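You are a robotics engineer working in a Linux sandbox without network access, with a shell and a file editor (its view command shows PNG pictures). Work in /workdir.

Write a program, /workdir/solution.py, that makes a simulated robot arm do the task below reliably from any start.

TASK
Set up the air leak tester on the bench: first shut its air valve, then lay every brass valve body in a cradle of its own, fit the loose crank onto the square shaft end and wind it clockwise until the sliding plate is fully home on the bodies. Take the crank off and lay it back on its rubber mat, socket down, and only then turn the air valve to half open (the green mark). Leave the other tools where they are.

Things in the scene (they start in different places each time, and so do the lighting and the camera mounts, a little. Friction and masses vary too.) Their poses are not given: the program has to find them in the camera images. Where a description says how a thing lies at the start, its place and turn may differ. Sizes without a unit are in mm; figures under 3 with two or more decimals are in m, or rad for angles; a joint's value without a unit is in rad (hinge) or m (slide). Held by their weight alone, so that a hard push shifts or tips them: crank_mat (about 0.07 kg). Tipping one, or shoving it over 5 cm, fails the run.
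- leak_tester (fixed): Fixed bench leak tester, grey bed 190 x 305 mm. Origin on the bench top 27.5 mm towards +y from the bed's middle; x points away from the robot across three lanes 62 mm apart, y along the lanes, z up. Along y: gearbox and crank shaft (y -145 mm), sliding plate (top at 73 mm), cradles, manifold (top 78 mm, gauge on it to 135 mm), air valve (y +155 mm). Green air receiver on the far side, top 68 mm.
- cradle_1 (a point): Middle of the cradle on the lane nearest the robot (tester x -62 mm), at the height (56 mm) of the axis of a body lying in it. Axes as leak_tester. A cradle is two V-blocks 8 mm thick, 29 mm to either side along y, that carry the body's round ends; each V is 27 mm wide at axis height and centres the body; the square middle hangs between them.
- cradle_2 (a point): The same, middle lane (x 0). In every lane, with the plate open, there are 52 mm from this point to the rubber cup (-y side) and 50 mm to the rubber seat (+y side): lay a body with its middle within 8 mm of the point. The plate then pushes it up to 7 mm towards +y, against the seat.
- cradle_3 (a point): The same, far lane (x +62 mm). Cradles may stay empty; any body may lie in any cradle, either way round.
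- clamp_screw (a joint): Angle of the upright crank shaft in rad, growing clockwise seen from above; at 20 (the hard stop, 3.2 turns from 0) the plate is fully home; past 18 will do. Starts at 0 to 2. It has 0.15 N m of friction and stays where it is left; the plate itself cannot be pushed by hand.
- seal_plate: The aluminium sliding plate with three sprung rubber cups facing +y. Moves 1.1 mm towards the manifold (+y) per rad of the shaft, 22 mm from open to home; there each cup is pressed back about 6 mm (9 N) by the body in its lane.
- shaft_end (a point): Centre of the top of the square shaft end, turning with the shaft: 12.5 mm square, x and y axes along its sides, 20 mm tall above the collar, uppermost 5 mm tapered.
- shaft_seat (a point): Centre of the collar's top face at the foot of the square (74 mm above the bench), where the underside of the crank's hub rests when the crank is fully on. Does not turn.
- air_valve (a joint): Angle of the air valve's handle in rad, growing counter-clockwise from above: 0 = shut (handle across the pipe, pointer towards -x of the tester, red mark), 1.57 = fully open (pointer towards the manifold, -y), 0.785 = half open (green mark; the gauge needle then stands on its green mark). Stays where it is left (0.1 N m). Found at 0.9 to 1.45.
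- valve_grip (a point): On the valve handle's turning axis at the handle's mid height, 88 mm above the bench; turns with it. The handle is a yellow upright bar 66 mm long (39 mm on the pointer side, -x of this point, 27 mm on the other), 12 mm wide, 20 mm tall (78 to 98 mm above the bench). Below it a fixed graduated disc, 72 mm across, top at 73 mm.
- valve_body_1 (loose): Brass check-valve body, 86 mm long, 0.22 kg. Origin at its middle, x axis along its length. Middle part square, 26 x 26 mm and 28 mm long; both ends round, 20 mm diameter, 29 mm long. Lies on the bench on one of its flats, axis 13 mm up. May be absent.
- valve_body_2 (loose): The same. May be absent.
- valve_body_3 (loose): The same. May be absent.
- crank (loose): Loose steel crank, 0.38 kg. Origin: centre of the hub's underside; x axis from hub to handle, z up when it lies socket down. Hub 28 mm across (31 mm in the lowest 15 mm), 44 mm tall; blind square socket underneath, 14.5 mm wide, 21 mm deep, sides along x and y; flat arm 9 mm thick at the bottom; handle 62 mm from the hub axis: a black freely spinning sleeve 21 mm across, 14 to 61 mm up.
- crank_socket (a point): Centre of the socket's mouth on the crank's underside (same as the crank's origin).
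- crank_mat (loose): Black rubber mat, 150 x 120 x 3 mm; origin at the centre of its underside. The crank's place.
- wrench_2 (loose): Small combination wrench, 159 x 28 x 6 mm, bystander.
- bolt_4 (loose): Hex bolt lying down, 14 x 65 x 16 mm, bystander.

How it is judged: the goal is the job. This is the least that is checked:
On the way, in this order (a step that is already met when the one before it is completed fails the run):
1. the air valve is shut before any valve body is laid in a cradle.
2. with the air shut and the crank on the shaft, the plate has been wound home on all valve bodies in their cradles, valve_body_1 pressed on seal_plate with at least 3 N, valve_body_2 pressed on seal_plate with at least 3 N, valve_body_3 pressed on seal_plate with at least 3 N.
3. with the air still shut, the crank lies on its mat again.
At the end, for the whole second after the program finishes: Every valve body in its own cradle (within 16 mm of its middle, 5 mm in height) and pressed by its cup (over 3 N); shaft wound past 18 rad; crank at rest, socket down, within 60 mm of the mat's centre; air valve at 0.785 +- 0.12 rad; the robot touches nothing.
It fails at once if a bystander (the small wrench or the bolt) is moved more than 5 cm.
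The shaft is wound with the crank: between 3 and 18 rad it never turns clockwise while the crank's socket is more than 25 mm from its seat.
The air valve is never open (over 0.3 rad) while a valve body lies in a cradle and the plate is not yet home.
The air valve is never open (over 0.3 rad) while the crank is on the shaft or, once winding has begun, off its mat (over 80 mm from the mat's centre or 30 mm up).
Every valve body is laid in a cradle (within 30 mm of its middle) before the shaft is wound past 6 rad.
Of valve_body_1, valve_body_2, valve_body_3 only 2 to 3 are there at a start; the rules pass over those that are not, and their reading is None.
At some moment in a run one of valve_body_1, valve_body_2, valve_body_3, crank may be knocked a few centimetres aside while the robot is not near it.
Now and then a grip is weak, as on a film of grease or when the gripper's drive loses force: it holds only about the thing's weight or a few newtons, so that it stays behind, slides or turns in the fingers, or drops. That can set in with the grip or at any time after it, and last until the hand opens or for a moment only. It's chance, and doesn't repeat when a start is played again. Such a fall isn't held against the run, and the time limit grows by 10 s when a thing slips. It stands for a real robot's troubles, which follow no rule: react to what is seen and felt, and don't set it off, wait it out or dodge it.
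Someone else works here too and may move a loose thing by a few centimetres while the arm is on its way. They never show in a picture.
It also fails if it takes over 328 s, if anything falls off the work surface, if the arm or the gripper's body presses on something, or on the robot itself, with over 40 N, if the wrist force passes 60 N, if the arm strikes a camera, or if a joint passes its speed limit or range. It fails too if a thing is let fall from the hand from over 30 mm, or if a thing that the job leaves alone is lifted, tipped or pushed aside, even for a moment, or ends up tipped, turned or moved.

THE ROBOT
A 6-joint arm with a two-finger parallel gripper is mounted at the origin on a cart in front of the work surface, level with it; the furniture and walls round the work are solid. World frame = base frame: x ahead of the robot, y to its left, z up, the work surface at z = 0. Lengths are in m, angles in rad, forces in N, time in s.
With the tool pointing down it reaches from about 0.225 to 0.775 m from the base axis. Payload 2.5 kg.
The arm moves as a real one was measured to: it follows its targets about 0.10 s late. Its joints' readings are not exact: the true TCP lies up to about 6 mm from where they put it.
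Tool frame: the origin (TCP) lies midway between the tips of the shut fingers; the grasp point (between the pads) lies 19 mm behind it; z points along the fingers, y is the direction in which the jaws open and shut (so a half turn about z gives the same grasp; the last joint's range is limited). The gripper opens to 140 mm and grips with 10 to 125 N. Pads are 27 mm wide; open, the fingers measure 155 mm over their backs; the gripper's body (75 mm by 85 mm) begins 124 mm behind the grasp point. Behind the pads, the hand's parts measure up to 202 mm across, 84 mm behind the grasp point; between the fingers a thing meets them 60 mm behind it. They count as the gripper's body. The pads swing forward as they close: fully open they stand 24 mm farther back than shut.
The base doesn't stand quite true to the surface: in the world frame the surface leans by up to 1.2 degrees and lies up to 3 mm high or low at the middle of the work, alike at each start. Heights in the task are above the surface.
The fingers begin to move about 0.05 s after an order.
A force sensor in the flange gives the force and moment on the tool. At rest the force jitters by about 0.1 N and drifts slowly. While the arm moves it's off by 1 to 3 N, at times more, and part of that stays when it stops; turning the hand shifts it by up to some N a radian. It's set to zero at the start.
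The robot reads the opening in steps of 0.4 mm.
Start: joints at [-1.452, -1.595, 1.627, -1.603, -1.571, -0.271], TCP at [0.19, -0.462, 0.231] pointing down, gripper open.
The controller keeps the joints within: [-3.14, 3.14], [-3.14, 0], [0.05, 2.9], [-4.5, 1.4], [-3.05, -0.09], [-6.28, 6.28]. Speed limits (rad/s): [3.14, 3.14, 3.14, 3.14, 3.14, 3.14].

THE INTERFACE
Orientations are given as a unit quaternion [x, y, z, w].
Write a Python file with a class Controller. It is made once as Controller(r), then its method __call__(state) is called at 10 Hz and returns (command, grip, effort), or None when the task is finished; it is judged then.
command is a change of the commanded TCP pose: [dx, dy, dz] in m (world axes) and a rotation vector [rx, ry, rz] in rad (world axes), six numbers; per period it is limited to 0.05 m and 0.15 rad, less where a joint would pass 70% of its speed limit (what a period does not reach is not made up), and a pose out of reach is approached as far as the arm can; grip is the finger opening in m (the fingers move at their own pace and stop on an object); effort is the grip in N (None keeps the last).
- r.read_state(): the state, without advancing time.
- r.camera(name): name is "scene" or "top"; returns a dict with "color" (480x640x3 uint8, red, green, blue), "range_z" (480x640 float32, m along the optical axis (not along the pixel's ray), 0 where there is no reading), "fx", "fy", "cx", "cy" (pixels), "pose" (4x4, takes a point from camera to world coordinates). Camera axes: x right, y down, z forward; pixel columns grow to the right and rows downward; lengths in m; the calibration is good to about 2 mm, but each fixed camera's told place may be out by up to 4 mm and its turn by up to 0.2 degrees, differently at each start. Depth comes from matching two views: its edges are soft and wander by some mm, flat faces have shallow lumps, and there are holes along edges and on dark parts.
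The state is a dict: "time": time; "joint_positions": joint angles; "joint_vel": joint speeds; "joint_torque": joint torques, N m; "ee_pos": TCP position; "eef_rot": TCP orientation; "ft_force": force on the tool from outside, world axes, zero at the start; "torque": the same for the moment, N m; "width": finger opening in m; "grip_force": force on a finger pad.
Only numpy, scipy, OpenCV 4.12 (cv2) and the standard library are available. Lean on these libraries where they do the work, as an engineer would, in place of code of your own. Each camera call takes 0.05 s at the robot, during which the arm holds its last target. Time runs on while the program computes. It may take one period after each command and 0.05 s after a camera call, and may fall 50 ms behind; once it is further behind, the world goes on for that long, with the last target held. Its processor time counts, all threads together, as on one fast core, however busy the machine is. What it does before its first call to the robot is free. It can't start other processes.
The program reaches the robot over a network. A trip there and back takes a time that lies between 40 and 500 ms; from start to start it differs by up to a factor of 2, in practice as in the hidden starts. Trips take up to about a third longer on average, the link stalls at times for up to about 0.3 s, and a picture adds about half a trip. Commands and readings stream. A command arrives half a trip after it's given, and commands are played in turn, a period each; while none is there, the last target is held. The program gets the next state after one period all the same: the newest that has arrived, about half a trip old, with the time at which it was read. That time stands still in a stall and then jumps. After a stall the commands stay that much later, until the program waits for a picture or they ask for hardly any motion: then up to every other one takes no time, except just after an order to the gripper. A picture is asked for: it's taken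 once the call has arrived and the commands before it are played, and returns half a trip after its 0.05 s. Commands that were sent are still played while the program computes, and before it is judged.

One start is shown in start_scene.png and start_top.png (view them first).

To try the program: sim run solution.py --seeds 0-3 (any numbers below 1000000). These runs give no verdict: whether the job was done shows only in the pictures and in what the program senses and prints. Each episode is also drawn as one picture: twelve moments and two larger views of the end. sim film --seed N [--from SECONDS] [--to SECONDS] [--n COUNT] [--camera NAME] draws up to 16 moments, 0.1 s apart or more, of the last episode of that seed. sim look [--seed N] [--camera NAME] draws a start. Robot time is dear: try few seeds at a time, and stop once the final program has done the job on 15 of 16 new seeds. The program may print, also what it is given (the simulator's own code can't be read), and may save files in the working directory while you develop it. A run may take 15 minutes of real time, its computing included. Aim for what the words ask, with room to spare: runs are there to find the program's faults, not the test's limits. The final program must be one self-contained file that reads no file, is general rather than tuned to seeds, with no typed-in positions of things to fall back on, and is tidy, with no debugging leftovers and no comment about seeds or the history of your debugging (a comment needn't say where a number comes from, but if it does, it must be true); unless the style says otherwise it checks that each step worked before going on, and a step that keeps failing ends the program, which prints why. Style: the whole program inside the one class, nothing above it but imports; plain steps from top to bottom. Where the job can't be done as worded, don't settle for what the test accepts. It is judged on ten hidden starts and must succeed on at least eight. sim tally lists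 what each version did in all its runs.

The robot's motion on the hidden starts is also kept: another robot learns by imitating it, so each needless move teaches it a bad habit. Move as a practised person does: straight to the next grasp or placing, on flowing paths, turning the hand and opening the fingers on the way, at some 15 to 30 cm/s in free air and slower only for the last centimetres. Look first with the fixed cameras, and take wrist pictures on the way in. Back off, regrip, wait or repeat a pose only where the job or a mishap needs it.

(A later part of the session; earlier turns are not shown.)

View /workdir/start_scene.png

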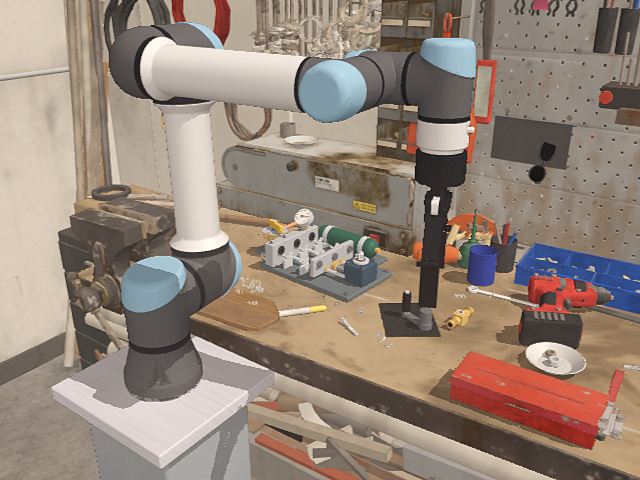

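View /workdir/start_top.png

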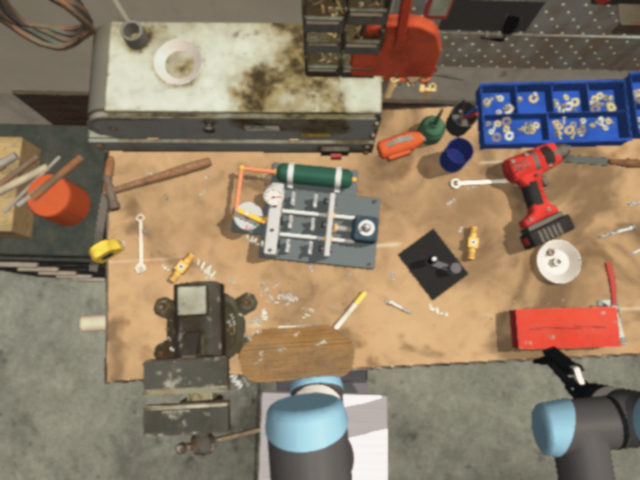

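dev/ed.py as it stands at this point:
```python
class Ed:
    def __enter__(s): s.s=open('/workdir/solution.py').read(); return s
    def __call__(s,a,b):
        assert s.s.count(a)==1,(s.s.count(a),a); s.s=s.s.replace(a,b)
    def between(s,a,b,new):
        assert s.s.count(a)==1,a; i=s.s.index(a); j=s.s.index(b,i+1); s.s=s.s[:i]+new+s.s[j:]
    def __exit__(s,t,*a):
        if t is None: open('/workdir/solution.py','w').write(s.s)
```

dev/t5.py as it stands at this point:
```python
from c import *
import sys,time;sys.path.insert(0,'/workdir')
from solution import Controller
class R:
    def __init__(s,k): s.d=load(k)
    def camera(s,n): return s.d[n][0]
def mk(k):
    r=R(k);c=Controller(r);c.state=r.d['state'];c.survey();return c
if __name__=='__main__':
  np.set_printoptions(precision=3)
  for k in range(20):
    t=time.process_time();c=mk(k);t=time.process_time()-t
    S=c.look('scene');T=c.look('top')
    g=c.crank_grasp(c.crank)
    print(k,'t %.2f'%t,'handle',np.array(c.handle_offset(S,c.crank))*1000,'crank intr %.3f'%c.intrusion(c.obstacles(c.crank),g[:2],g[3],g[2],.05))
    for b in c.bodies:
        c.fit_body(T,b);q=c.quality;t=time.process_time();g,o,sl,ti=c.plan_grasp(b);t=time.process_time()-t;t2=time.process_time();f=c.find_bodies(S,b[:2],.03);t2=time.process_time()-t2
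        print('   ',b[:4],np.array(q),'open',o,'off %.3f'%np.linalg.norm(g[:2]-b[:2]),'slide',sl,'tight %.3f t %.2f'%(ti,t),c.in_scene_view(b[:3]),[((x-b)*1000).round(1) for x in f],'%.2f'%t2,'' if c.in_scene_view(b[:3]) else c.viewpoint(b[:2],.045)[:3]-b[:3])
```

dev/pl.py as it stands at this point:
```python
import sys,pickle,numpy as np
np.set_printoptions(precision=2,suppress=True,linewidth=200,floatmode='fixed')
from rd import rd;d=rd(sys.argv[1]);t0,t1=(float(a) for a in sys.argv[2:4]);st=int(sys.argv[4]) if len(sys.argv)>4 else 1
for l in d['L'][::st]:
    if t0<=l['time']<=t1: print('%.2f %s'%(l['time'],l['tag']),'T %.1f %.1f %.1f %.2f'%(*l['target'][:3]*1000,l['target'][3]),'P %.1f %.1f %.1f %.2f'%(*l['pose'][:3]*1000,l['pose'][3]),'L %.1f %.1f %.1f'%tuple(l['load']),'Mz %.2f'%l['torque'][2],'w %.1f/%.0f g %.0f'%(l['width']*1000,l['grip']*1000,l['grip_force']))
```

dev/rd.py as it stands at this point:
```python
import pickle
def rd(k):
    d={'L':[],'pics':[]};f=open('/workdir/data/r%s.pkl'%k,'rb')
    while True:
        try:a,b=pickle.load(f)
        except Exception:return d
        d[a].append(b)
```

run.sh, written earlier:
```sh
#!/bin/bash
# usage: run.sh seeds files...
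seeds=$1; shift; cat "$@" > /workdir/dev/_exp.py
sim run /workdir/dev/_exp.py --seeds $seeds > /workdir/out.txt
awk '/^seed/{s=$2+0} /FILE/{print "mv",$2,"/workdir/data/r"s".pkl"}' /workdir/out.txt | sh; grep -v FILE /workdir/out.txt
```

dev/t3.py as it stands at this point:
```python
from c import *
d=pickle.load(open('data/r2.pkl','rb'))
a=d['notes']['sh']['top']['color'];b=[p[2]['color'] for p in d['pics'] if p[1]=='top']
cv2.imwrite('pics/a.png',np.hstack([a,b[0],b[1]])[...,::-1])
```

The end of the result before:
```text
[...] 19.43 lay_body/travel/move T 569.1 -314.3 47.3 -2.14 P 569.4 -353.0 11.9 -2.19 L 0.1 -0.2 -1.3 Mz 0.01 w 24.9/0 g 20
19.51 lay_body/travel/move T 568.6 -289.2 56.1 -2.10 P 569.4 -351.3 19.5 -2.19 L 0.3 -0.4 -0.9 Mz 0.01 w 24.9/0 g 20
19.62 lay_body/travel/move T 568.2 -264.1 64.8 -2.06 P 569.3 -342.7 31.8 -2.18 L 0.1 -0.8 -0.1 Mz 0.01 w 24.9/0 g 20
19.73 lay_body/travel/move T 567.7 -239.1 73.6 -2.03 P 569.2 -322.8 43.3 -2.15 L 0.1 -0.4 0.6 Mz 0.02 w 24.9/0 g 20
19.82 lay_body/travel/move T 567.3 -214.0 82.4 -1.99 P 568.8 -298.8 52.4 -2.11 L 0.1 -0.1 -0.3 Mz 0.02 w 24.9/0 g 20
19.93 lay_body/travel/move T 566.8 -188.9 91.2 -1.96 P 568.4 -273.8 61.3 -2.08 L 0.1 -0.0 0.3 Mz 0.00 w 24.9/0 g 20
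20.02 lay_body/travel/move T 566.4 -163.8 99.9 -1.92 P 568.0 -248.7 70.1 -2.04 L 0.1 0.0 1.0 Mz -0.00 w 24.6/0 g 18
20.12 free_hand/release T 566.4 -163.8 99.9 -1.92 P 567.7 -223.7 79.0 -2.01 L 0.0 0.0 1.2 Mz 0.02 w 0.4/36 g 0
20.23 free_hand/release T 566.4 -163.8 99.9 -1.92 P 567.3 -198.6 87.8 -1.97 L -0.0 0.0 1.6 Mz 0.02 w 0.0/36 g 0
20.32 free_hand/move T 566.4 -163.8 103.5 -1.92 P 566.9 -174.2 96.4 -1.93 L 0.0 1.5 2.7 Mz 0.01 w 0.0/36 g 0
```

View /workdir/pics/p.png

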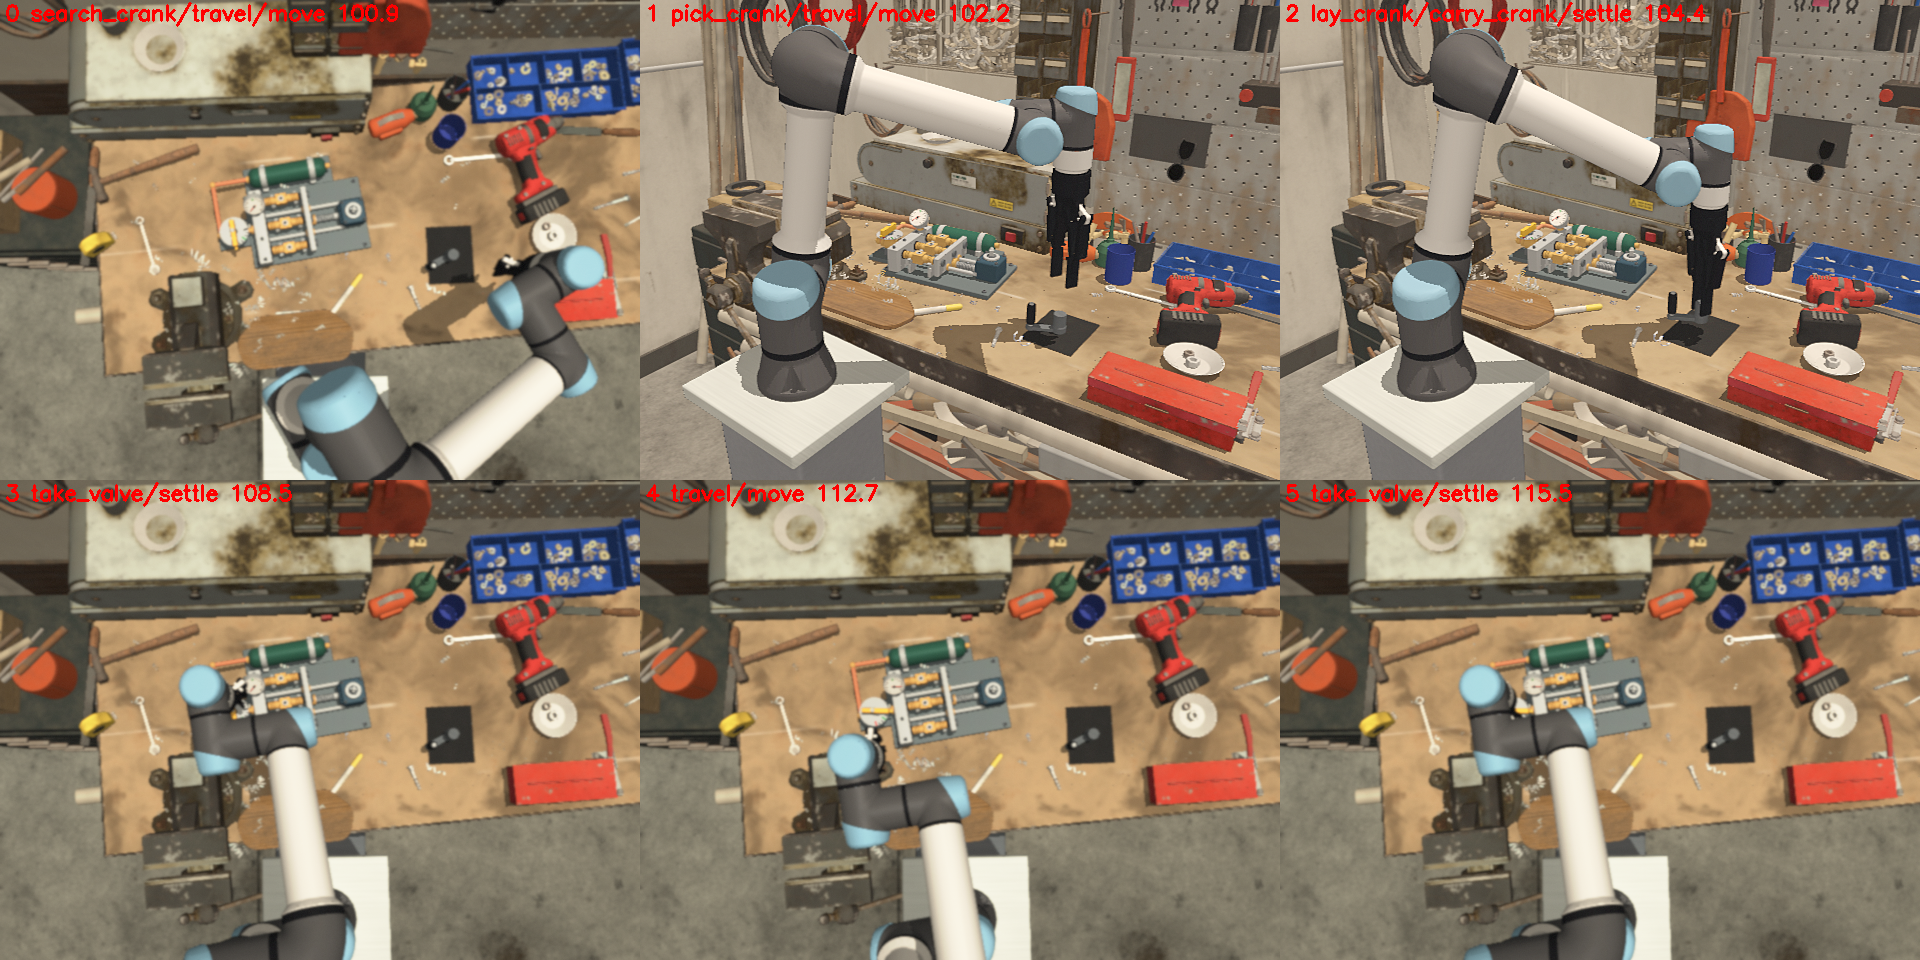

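```bash
cd /workdir/dev; python3 - <<'E'
from ed import *
with Ed() as e:
    e('''        self.target = np.array(target, float)
        position =''','''        """Command a hand pose, or as much of the way to it as the arm takes in one period."""
        step = np.array(target, float) - self.target
        self.target = self.target + step / max(1, np.linalg.norm(step[:3]) / 0.035, np.linalg.norm(step[3:]) / 0.125)
        position =''')
E
cat > e4.py <<'E'

class Controller(Controller):
    def job(s):
        s.survey(); s.d0=np.linalg.norm(s.valve-s.shaft); s.bodies=[]
        yield from s.shut_valve()
        yield from s.pick_crank()
        yield from s.fit_crank()
    def wall(s,n):
        for i in range(60):
            p=s.pose(); f=s.load()[:2]
            if -f@n>2.0: break
            yield from s.send(s.target+np.r_[n*max(0,(p[:2]-s.target[:2])@n+.0009),0,0,0])
        yield from s.send(s.target); yield from s.send(s.target)
        return (s.pose()[:2]+s.load()[:2]/24000)@n
    def centre(s,name):
        c=s.target[:2].copy(); o=[];fr=[]
        for n in (s.unit(s.target[3]),s.unit(s.target[3]+np.pi/2)):
            a=yield from s.wall(n); yield from s.move([[*c,*s.target[2:]]]); yield from s.send(s.target);yield from s.send(s.target);yield from s.send(s.target)
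            b=-(yield from s.wall(-n)); d=(a+b)/2-c@n; c=c+n*d; o.append(d);fr.append((a-b)/2); yield from s.move([[*c,*s.target[2:]]]);yield from s.send(s.target);yield from s.send(s.target);yield from s.send(s.target)
        print(name,'off hand',np.round(np.array(o)*1000,2),'free',np.round(np.array(fr)*1000,2),'world',((c-s.shaft)*1000).round(2))
    def push_home(s):
        top=s.SHAFT_TOP+s.CRANK_GRIP; yaw=s.target[3]
        yield from s.lower(top-.003); print('depth',top-s.pose()[2],'d0',s.d0,'yaw',yaw,'crank',s.crank[3])
        yield from s.centre('stub')
        for t in np.r_[np.zeros(8),0:-.4:-.03,-.4:.4:.03]:
            p=s.pose()
            if top-p[2]>.007:break
            yield from s.send([*s.target[:2],p[2]-(.0014 if s.load()[2]<3 else .0006),yaw+t*(s.load()[2]>3) if s.load()[2]>3 else s.target[3],0])
        print('twist',s.target[3]-yaw,top-s.pose()[2])
        yield from s.lower(top-.017)
        yield from s.centre('seat')
        y0=s.target[3];m0=s.state['torque'][2];r=[]
        for sg in(1,-1):
            for i in range(50):
                if -sg*(s.state['torque'][2]-m0)>.06:break
                yield from s.send(s.target+[0,0,0,sg*.01,0])
            r.append(s.pose()[3]); yield from s.move([[*s.target[:3],y0,0]])
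            for i in range(4): yield from s.send(s.target)
        print('play',r[0]-r[1],'true angle',s.shaft_angle-(np.mean(r)-yaw),'est',s.shaft_angle)
E
cd ..; dev/run.sh 0-7 solution.py dev/log.py dev/e4.py | grep -v "handle\|picture\|peaks\|printed"
```

```text
seed 0: ran (41.69 s, 0.28 s of it while the program computed)
      valve 1.10 shaft 0.73
    depth 0.0033739477759699293 d0 0.3004113158870868 yaw -3.838715788673074 crank 2.444469518506513
    stub off hand [ 1.12 -0.52] free [2.61 2.3 ] world [-0.52  1.12]
    twist 4.440892098500626e-16 0.007137043590192252
    seat off hand [-0.19 -0.01] free [1.   0.86] world [-0.37  1.  ]
    play 0.4235883917062879 true angle 0.6673359485303345 est 0.727272727272912
seed 1: ran (37.86 s, 0.29 s of it while the program computed)
      valve 1.13 shaft 0.91
    depth 0.003336640606823968 d0 0.3000625692085585 yaw -0.7473580765112386 crank 2.3942345770785547
    stub off hand [-0.99  0.13] free [2.89 2.64] world [-0.64  0.77]
    twist 0.0 0.007341728214085144
    seat off hand [ 0.08 -0.04] free [0.3 0.1] world [-0.61  0.69]
    play 0.49381271828543116 true angle 1.1388977596486347 est 0.9090909090910991
seed 2: ran (38.64 s, 0.31 s of it while the program computed)
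      valve 1.30 shaft 1.36
    depth 0.00323812161428369 d0 0.29994264077832167 yaw -3.0802809738516403 crank 3.2029043333279463
    stub off hand [ 0.72 -0.18] free [2.94 2.62] world [-0.73  0.14]
    twist 8.881784197001252e-16 0.007279488770749271
    seat off hand [-0.02  0.03] free [0.47 0.31] world [-0.71  0.11]
    play 0.42541170301278264 true angle 1.1986625105782558 est 1.3636363636365667
seed 3: ran (41.06 s, 0.28 s of it while the program computed)
      valve 1.12 shaft 0.27
    depth 0.0032581884366651714 d0 0.3012564462343036 yaw -3.3850556757903316 crank -0.24346302220053828
    stub off hand [ 2.3  -0.88] free [2.87 2.64] world [-2.02  1.41]
    twist -4.440892098500626e-16 0.007016541441476759
    seat off hand [-0.22 -0.04] free [0.86 0.75] world [-1.8   1.39]
    play 0.4251230786450195 true angle 0.18284181767755098 est 0.2727272727274445
seed 4: ran (16.66 s, 0.28 s of it while the program computed)
      valve 1.10 shaft 1.18
    Stopped: the crank has slipped in the fingers
seed 5: ran (40.89 s, 0.26 s of it while the program computed)
      valve 1.09 shaft 0.18
    depth 0.0032391267408789504 d0 0.29995314168700177 yaw -1.832060600343031 crank -1.8320606003430315
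    stub off hand [0.58 0.13] free [2.87 2.65] world [-0.03 -0.6 ]
    twist 0.0 0.007505554893437766
    seat off hand [-0.08  0.19] free [0.98 0.76] world [ 0.18 -0.57]
    play 0.4195300358259617 true angle 0.09981039878437076 est 0.18181818181835102
seed 6: ran (42.74 s, 0.27 s of it while the program computed)
      valve 1.23 shaft 2.64
    depth 0.0033381753541310705 d0 0.300029722049385 yaw -3.6145752830727083 crank 2.6686100241068784
    stub off hand [ 0.19 -0.13] free [2.6  2.38] world [-0.11  0.2 ]
    twist -3.552713678800501e-15 0.007166724382705478
    seat off hand [-0.18  0.1 ] free [1.09 1.01] world [0.01 0.04]
    play 0.4379285622740472 true angle 1.970406412117323 est 2.0
seed 7: ran (46.38 s, 0.3 s of it while the program computed)
      valve 1.37 shaft 1.36
    depth 0.0032913890209027713 d0 0.30023343562582655 yaw -1.459735519000399 crank 1.6818571345893938
    stub off hand [-1.89 -0.65] free [2.63 2.41] world [-0.85  1.8 ]
    twist 0.38000000000000056 0.005003942057341157
    seat off hand [1.45 0.56] free [0.75 0.45] world [0.32 0.79]
    play 0.9581833337585288 true angle 0.98321044460921 est 1.3636363636365667
    Stopped: the crank has not gone down on the shaft
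8 run
2 valve_body_1 9.6 [ 0.47 -0.28  0.13] [([0.54, 0.25], 0.549), ([0.55, -0.42], 0.192), ([0.57, 0.37], 0.673), ([0.45, -0.34], 0.137)]
3 valve_body_1 3.6 [0.5  0.12 0.14] [([0.57, -0.35], 0.495), ([0.61, 0.38], 0.311), ([0.4, -0.38], 0.52)]
```

```bash
cd /workdir; cat > dev/t9.py <<'E'
from t5 import *
truth=[.67,1.14,1.2,.18,1.2,.10,1.97,.66]
A=[]
def edge(c,sh,xs,y0,y1,z,sign,ch=2):
    al=np.arange(y0,y1,.0001);L=c.sample(sh,c.on_tester(xs[:,None,None],al[:,None]),z)[...,ch]
    g=sign*ni.gaussian_filter1d(L,10,axis=1,order=1);return al[g.argmax(1)]*1000,al[g.mean(0).argmax()]*1000
for k in range(8):
    c=mk(k);T=c.look('top');S=c.look('scene');t=1.1*truth[k]
    xs=np.r_[-.08:-.04:.001,-.022:-.014:.001,.014:.022:.001,.04:.08:.001];xm=np.r_[-.08:.025:.001]
    r=[edge(c,T,xs,-.064,-.052,.073,1)[1]-t,edge(c,T,xs,-.051,-.04,.073,-1)[1]-t,edge(c,T,xm,.068,.08,.078,1)[1],edge(c,T,xm,.1,.112,.078,-1)[1]]
    print(k,np.round(r,2),round((r[0]+r[1])/2,2),round((r[0]+r[1]-r[2]-r[3])/2,2),'rel yaw %.3f'%(c.yaw-np.arctan2(-T['pose'][1,1],-T['pose'][0,1])),'dy %.3f'%(c.origin[1]-.05-T['pose'][1,3]))
    g=c.on_tester(np.arange(.1,-.1,-.0005)[:,None,None],np.arange(.12,-.09,-.0005)[:,None]);A.append(np.hstack([c.sample(T,g,.073),c.sample(S,g,.073)]))
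cv2.imwrite('pics/a.png',np.clip(np.vstack([np.hstack(A[i:i+2]) for i in range(0,8,2)]),0,255).astype(np.uint8)[...,::-1])
E
python3 dev/t9.py; python3 dev/pl.py 4 12 17 2;  python3 dev/pl.py 7 20 34 5
```

View /workdir/pics/a.png

```text
0 [-59.64 -46.54  73.7  104.7 ] -53.09 -142.29 rel yaw 0.026 dy 0.035
1 [-60.15 -47.05  74.2  104.5 ] -53.6 -142.95 rel yaw 0.180 dy -0.014
2 [-59.42 -46.02  74.2  105.1 ] -52.72 -142.37 rel yaw -0.116 dy -0.109
3 [-59.6 -47.2  73.7 104.1] -53.4 -142.3 rel yaw 0.043 dy 0.009
4 [-59.72 -46.42  73.6  104.5 ] -53.07 -142.12 rel yaw -0.124 dy -0.058
5 [-59.51 -46.21  74.1  104.2 ] -52.86 -142.01 rel yaw -0.061 dy -0.061
6 [-59.17 -46.67  74.2  104.1 ] -52.92 -142.07 rel yaw -0.066 dy -0.022
7 [-59.13 -46.23  74.5  103.8 ] -52.68 -141.83 rel yaw -0.082 dy -0.137
12.02 pick_crank/close T 467.5 -265.3 24.0 -1.38 P 467.4 -265.2 24.3 -1.38 L 0.0 -0.3 0.1 Mz -0.01 w 40.1/0 g 0
12.22 carry_crank/travel/move T 467.7 -265.0 28.8 -1.38 P 467.9 -265.3 24.4 -1.38 L 0.0 1.8 5.9 Mz -0.05 w 24.9/0 g 50
12.42 carry_crank/travel/move T 473.0 -257.7 56.7 -1.38 P 467.5 -265.0 25.1 -1.38 L -0.1 -0.5 -5.6 Mz -0.01 w 24.9/0 g 49
12.61 carry_crank/travel/move T 495.5 -226.5 92.7 -1.37 P 469.0 -262.5 41.0 -1.38 L -0.0 -0.1 -4.0 Mz 0.00 w 24.9/0 g 49
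12.82 carry_crank/travel/move T 521.5 -190.4 125.4 -1.36 P 484.9 -241.2 76.1 -1.37 L -0.0 -0.7 -4.8 Mz -0.00 w 24.2/0 g 52
13.01 carry_crank/travel/move T 548.5 -152.9 133.9 -1.35 P 508.6 -208.6 109.8 -1.36 L 0.0 -0.6 -3.4 Mz 0.01 w 24.2/0 g 52
13.22 carry_crank/travel/move T 564.1 -131.3 131.2 -1.34 P 537.5 -168.7 132.0 -1.35 L 0.3 -0.2 -4.2 Mz 0.01 w 24.2/0 g 52
13.42 carry_crank/travel/move T 570.2 -122.8 121.1 -1.34 P 557.8 -139.8 132.6 -1.34 L 0.2 -0.2 -4.0 Mz 0.01 w 24.2/0 g 52
13.62 fit_crank/carry_crank/settle T 571.1 -121.6 118.0 -1.34 P 567.9 -125.6 125.3 -1.34 L -0.1 -0.1 -1.9 Mz -0.00 w 24.2/0 g 52
13.82 fit_crank/carry_crank/settle T 571.1 -121.6 118.0 -1.34 P 572.7 -123.2 122.5 -1.34 L -8.9 -0.2 49.2 Mz -0.02 w 24.2/0 g 57
14.02 fit_crank/carry_crank/settle T 571.1 -121.6 118.0 -1.34 P 573.1 -122.8 122.3 -1.34 L -6.2 0.8 46.3 Mz -0.00 w 24.2/0 g 56
14.22 fit_crank/carry_crank/settle T 571.1 -121.6 118.0 -1.34 P 573.2 -122.8 122.2 -1.34 L -5.7 0.9 45.6 Mz 0.00 w 24.2/0 g 56
14.42 fit_crank/carry_crank/settle T 571.1 -121.6 118.0 -1.34 P 573.2 -122.8 122.2 -1.34 L -5.6 0.9 45.5 Mz 0.00 w 24.2/0 g 56
14.61 fit_crank/carry_crank/settle T 571.1 -121.6 118.0 -1.34 P 573.2 -122.8 122.2 -1.34 L -5.6 0.9 45.7 Mz -0.00 w 24.2/0 g 56
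14.82 fit_crank/carry_crank/settle T 571.1 -121.6 118.0 -1.34 P 573.2 -122.7 122.2 -1.34 L -5.7 0.9 45.4 Mz 0.00 w 24.2/0 g 56
15.02 fit_crank/carry_crank/settle T 571.1 -121.6 118.0 -1.34 P 573.2 -122.7 122.2 -1.34 L -5.6 0.9 45.5 Mz -0.00 w 24.2/0 g 56
20.07 push_home/centre/wall T 551.9 -186.4 111.9 -1.46 P 551.2 -186.3 111.5 -1.46 L -2.1 -0.1 0.2 Mz -0.01 w 24.9/0 g 49
20.57 fit_crank/push_home/centre T 549.5 -186.7 111.9 -1.46 P 550.1 -186.4 111.6 -1.46 L 0.0 0.1 -0.1 Mz -0.00 w 24.9/0 g 49
21.07 push_home/centre/wall T 547.4 -186.9 111.9 -1.46 P 548.3 -186.6 111.6 -1.46 L -0.1 0.1 -0.3 Mz -0.01 w 24.9/0 g 49
21.57 push_home/centre/wall T 545.9 -187.1 111.9 -1.46 P 546.7 -186.8 111.7 -1.46 L 1.8 0.3 0.1 Mz 0.00 w 24.9/0 g 49
22.07 fit_crank/push_home/centre T 548.8 -186.7 111.9 -1.46 P 546.7 -186.9 111.9 -1.46 L 1.0 0.2 0.6 Mz -0.00 w 24.9/0 g 49
22.57 fit_crank/push_home T 548.8 -186.7 109.7 -1.46 P 548.7 -186.6 111.1 -1.46 L 0.0 0.1 0.2 Mz 0.00 w 24.9/0 g 49
23.07 fit_crank/push_home T 548.8 -186.7 109.5 -1.46 P 549.0 -186.8 110.1 -1.46 L -1.5 0.9 9.7 Mz -0.01 w 24.9/0 g 50
23.57 fit_crank/push_home T 548.8 -186.7 109.5 -1.58 P 549.2 -186.9 110.1 -1.50 L -0.4 0.4 9.8 Mz -0.00 w 24.9/0 g 50
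24.07 fit_crank/push_home T 548.8 -186.7 109.5 -1.73 P 549.2 -187.0 110.1 -1.65 L 0.1 -0.2 8.5 Mz 0.02 w 24.9/0 g 50
24.57 fit_crank/push_home T 548.8 -186.7 109.4 -1.86 P 549.2 -186.9 110.0 -1.80 L 0.1 -0.1 8.4 Mz -0.00 w 24.9/0 g 50
25.06 fit_crank/push_home T 548.8 -186.7 109.3 -1.71 P 549.2 -187.0 109.9 -1.80 L -0.3 0.0 9.3 Mz -0.02 w 24.9/0 g 50
25.57 fit_crank/push_home T 548.8 -186.7 109.4 -1.56 P 549.2 -187.0 110.0 -1.64 L -0.1 0.1 10.3 Mz -0.04 w 24.9/0 g 50
26.07 fit_crank/push_home T 548.8 -186.7 109.5 -1.41 P 549.2 -186.9 110.1 -1.49 L -0.1 0.3 9.2 Mz -0.02 w 24.9/0 g 50
26.57 fit_crank/push_home T 548.8 -186.7 109.5 -1.26 P 549.2 -186.9 110.1 -1.34 L -0.0 0.4 8.8 Mz -0.02 w 24.9/0 g 50
27.07 fit_crank/push_home T 548.8 -186.7 109.4 -1.11 P 549.2 -186.9 110.0 -1.19 L -0.1 0.6 9.0 Mz -0.02 w 24.9/0 g 50
27.57 push_home/lower/settle T 548.8 -186.7 109.4 -1.08 P 549.2 -186.8 109.9 -1.08 L 0.0 0.8 8.4 Mz -0.02 w 24.9/0 g 50
28.07 fit_crank/push_home/lower T 548.8 -186.7 107.8 -1.08 P 549.2 -186.9 109.8 -1.08 L -0.9 0.2 3.9 Mz -0.01 w 24.9/0 g 50
28.57 push_home/centre/wall T 549.9 -188.8 109.3 -1.08 P 549.7 -187.8 109.9 -1.08 L -1.1 1.0 2.3 Mz -0.00 w 24.9/0 g 50
29.07 push_home/centre/move T 548.8 -186.7 109.3 -1.08 P 550.2 -188.7 110.0 -1.08 L -2.8 3.5 3.9 Mz -0.02 w 24.9/0 g 50
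29.57 push_home/centre/wall T 548.8 -186.7 109.3 -1.08 P 549.3 -187.2 110.0 -1.08 L 1.0 -1.9 0.2 Mz 0.01 w 24.9/0 g 50
30.07 push_home/centre/wall T 550.5 -187.5 109.3 -1.08 P 549.8 -188.0 110.0 -1.08 L -1.3 1.1 2.6 Mz -0.01 w 24.9/0 g 50
30.57 push_home/centre/move T 549.5 -188.0 109.3 -1.08 P 550.7 -187.7 110.1 -1.08 L -4.1 -0.6 4.0 Mz -0.00 w 24.9/0 g 50
31.07 push_home/centre/wall T 549.2 -188.2 109.3 -1.08 P 550.2 -188.0 110.1 -1.08 L 1.3 1.4 1.8 Mz -0.02 w 24.9/0 g 50
31.57 push_home/centre/move T 550.0 -187.7 109.3 -1.08 P 549.7 -188.2 110.1 -1.08 L 1.5 1.3 1.5 Mz -0.01 w 24.9/0 g 50
32.07 fit_crank/push_home T 550.0 -187.7 109.3 -1.06 P 550.1 -188.0 110.0 -1.08 L -3.3 -0.4 3.5 Mz 0.01 w 24.9/0 g 50
32.57 fit_crank/push_home T 550.0 -187.7 109.3 -1.01 P 550.3 -187.9 110.1 -1.04 L -1.5 0.7 2.8 Mz -0.02 w 24.9/0 g 50
33.07 fit_crank/push_home T 550.0 -187.7 109.3 -0.96 P 550.4 -187.8 110.1 -0.99 L -0.8 1.2 2.9 Mz -0.02 w 24.9/0 g 50
33.58 fit_crank/push_home T 550.0 -187.7 109.3 -0.91 P 550.4 -187.7 110.0 -0.94 L -0.8 1.5 2.6 Mz -0.01 w 24.9/0 g 50
```

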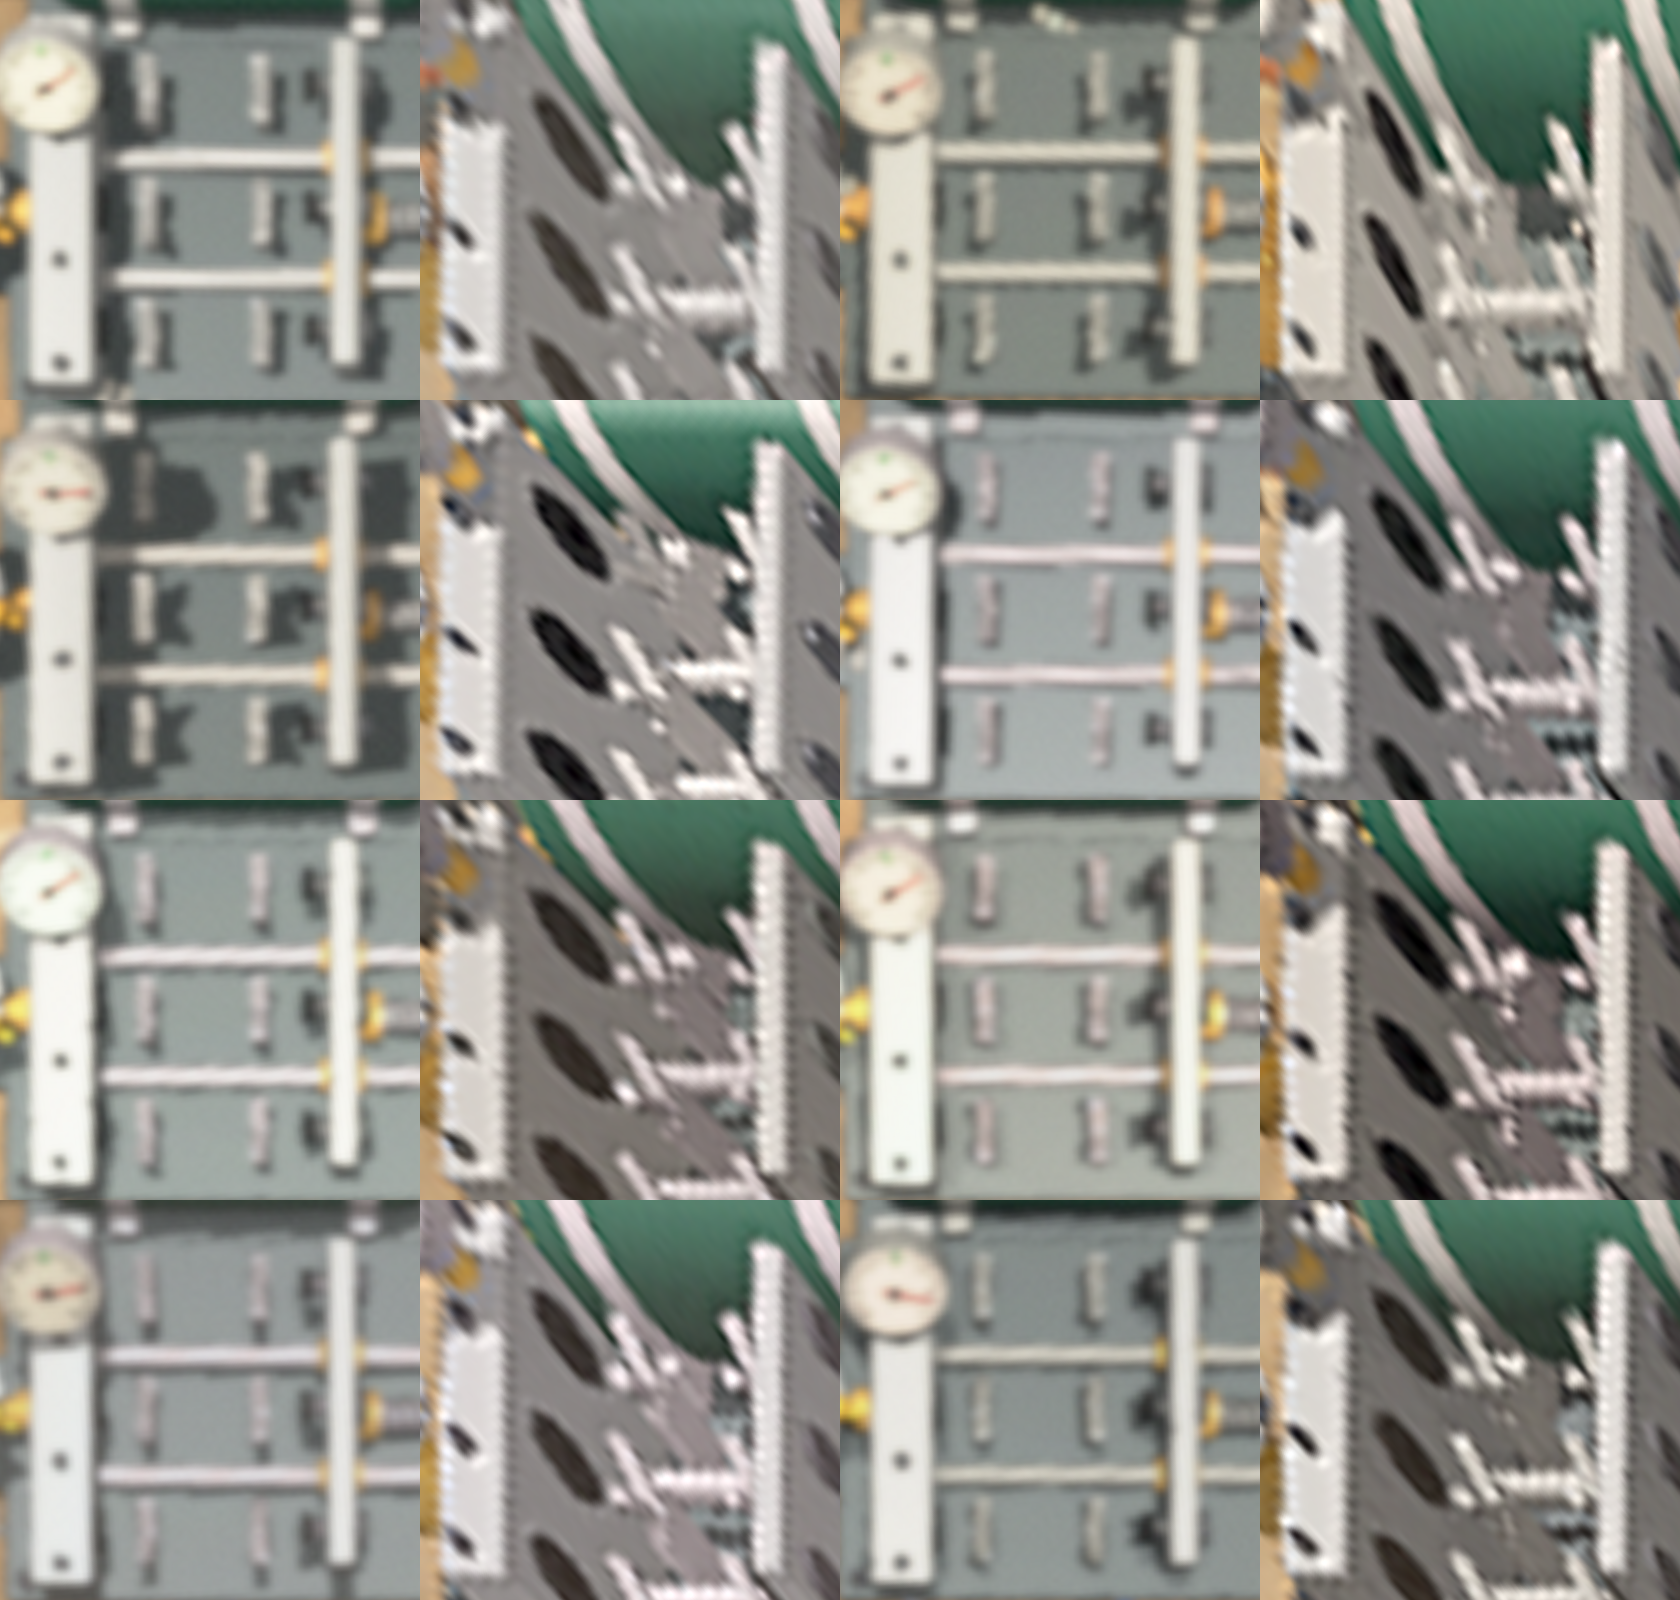

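```bash
cd /workdir; cat > dev/t9.py <<'E'
from t5 import *
truth=[.67,1.14,1.2,.18,1.2,.10,1.97,.66]+[0]*12
def edge(c,sh,xs,y0,y1,z,sign):
    al=np.arange(y0-.004,y1+.004,.0001);L=c.sample(sh,c.on_tester(xs[:,None,None],al[:,None]),z).mean(2)
    g=sign*ni.gaussian_filter1d(L.mean(0),10,order=1);g=g[40:-40];w=np.maximum(g-.5*g.max(),0);return (al[40:-40]*w).sum()/w.sum()*1000
for k in range(20):
    c=mk(k);T=c.look('top');S=c.look('scene');t=1.1*truth[k];o=[]
    for X in(T,S):
        xs=np.r_[-.07:.075:.001];xm=np.r_[-.07:.025:.001]
        r=[edge(c,X,xs,-.064,-.052,.073,1)-t,edge(c,X,xs,-.051,-.04,.073,-1)-t,edge(c,X,xm,.068,.08,.078,1),edge(c,X,xm,.098,.112,.078,-1)]
        o+=[np.round(r,2),'%.2f %.2f %.2f|'%((r[0]+r[1])/2,r[0]-r[2],(r[0]+r[1]-r[2]-r[3])/2)]
    print(k,*o)
E
python3 dev/t9.py; python3 - <<'E'
import sys;sys.path.insert(0,'/workdir/dev')
from rd import rd;import cv2
p=rd(4)['pics'][-1];cv2.imwrite('/workdir/pics/a.png',cv2.resize(p[2]['color'][160:320,280:440,::-1],None,fx=5,fy=5,interpolation=2))
E
```

View /workdir/pics/a.png

```text
0 [-59.65 -46.31  73.82 104.96] -52.98 -133.47 -142.37| [-62.23 -48.96  71.43 101.49] -55.60 -133.66 -142.05|
1 [-60.04 -47.05  74.25 104.27] -53.55 -134.29 -142.80| [-61.8  -47.78  72.66 104.06] -54.79 -134.46 -143.15|
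2 [-59.24 -45.94  74.29 105.27] -52.59 -133.53 -142.37| [-60.92 -48.56  73.11 102.96] -54.74 -134.03 -142.77|
3 [-59.62 -47.12  73.68 104.04] -53.37 -133.30 -142.23| [-62.72 -49.22  70.48 101.94] -55.97 -133.20 -142.18|
4 [-59.64 -46.36  73.64 104.55] -53.00 -133.28 -142.09| [-63.05 -49.28  70.17 101.83] -56.17 -133.21 -142.16|
5 [-59.55 -46.09  74.02 104.23] -52.82 -133.57 -141.94| [-62.89 -49.42  69.85 100.76] -56.15 -132.75 -141.46|
6 [-59.   -46.74  74.3  103.96] -52.87 -133.30 -142.00| [-62.55 -48.83  71.07 102.9 ] -55.69 -133.62 -142.67|
7 [-58.87 -46.47  74.5  103.7 ] -52.67 -133.37 -141.77| [-63.09 -49.43  69.86 101.36] -56.26 -132.95 -141.87|
8 [-57.38 -44.33  73.76 104.43] -50.85 -131.15 -139.95| [-59.83 -46.2   70.98 101.49] -53.01 -130.81 -139.25|
9 [-57.66 -44.61  74.06 104.53] -51.14 -131.72 -140.43| [-60.35 -46.36  71.65 102.71] -53.35 -132.00 -140.53|
10 [-58.53 -45.32  74.2  104.05] -51.93 -132.73 -141.05| [-61.12 -47.5   71.05 102.67] -54.31 -132.18 -141.17|
11 [-58.7  -45.3   74.38 105.09] -52.00 -133.08 -141.74| [-58.19 -46.58  75.68 104.96] -52.39 -133.87 -142.70|
12 [-58.73 -45.7   74.19 104.4 ] -52.22 -132.93 -141.51| [-62.38 -48.97  70.14 101.62] -55.68 -132.52 -141.55|
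13 [-59.33 -46.93  74.1  103.97] -53.13 -133.42 -142.16| [-62.45 -48.95  70.85 102.06] -55.70 -133.31 -142.16|
14 [-57.73 -44.62  74.38 104.  ] -51.18 -132.11 -140.37| [-59.68 -45.86  73.24 103.89] -52.77 -132.92 -141.34|
15 [-58.22 -44.87  73.34 103.94] -51.54 -131.56 -140.18| [-61.71 -47.72  70.51 101.68] -54.71 -132.21 -140.81|
16 [-58.06 -44.79  74.13 104.44] -51.43 -132.19 -140.71| [-60.84 -46.81  71.67 103.54] -53.83 -132.51 -141.43|
Traceback (most recent call last):
  File "/workdir/dev/t9.py", line 7, in <module>
    c=mk(k);T=c.look('top');S=c.look('scene');t=1.1*truth[k];o=[]
  File "/workdir/dev/t5.py", line 8, in mk
    r=R(k);c=Controller(r);c.state=r.d['state'];c.survey();return c
                                                ~~~~~~~~^^
  File "/workdir/solution.py", line 95, in survey
    raise self.Mishap(f"saw {len(self.bodies)} valve bodies and {'no' if self.mat is None else 'a'} mat")
solution.Controller.Mishap: saw 4 valve bodies and a mat
```

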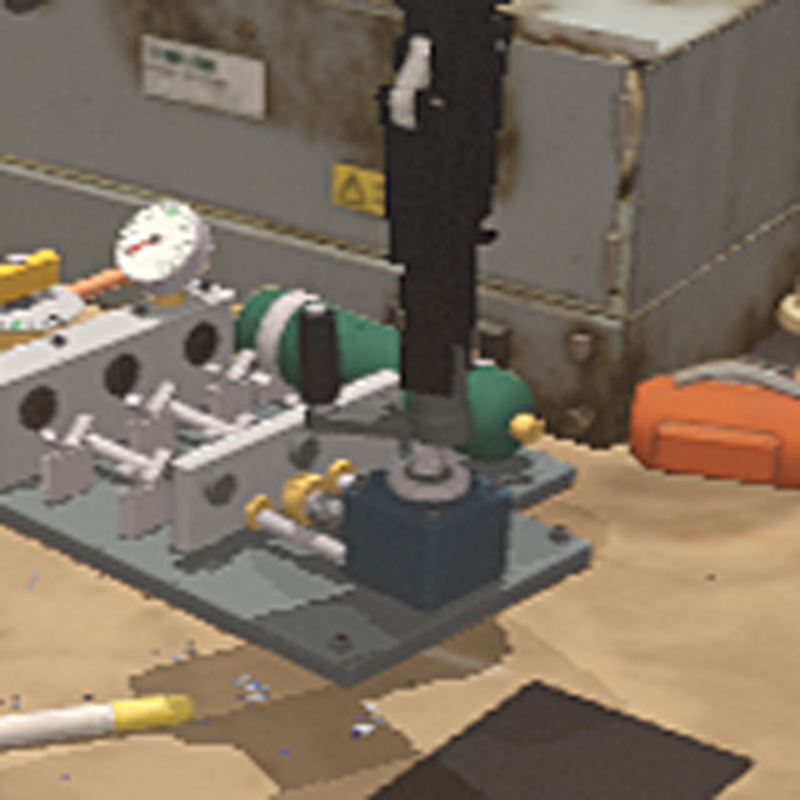

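```bash
cd /workdir; cat > dev/t10.py <<'E'
from t5 import *
from rd import rd
def shot_of(c,p):
    x=dict(p[2]);x['pose']=np.linalg.inv(c.to_bench[p[1]])@x['pose'];c.r.d={p[1]:[x]};return c.look(p[1])
if __name__=='__main__':
  A=[]
  for k in(0,2):
    c=mk(k);p=[p for p in rd('tip%d'%k)['pics'] if 'search_crank' in p[0]][1];T=shot_of(c,p)
    w=c.window(c.mat,.12);h=c.height_map(T)[w];g=c.grid(c.cells[w][0,0],0,.12,.12,.0005)+.12
    A.append(np.hstack([cv2.resize(np.clip(c.sample(T,g,.02)*1.5,0,255).astype(np.uint8)[...,::-1],(486,486)),cv2.resize(cv2.applyColorMap(np.clip(h/.045*255,0,255).astype(np.uint8),cv2.COLORMAP_TURBO),(486,486),interpolation=0)]))
  cv2.imwrite('pics/a.png',np.vstack(A))
E
python3 dev/t10.py
```

View /workdir/pics/a.png

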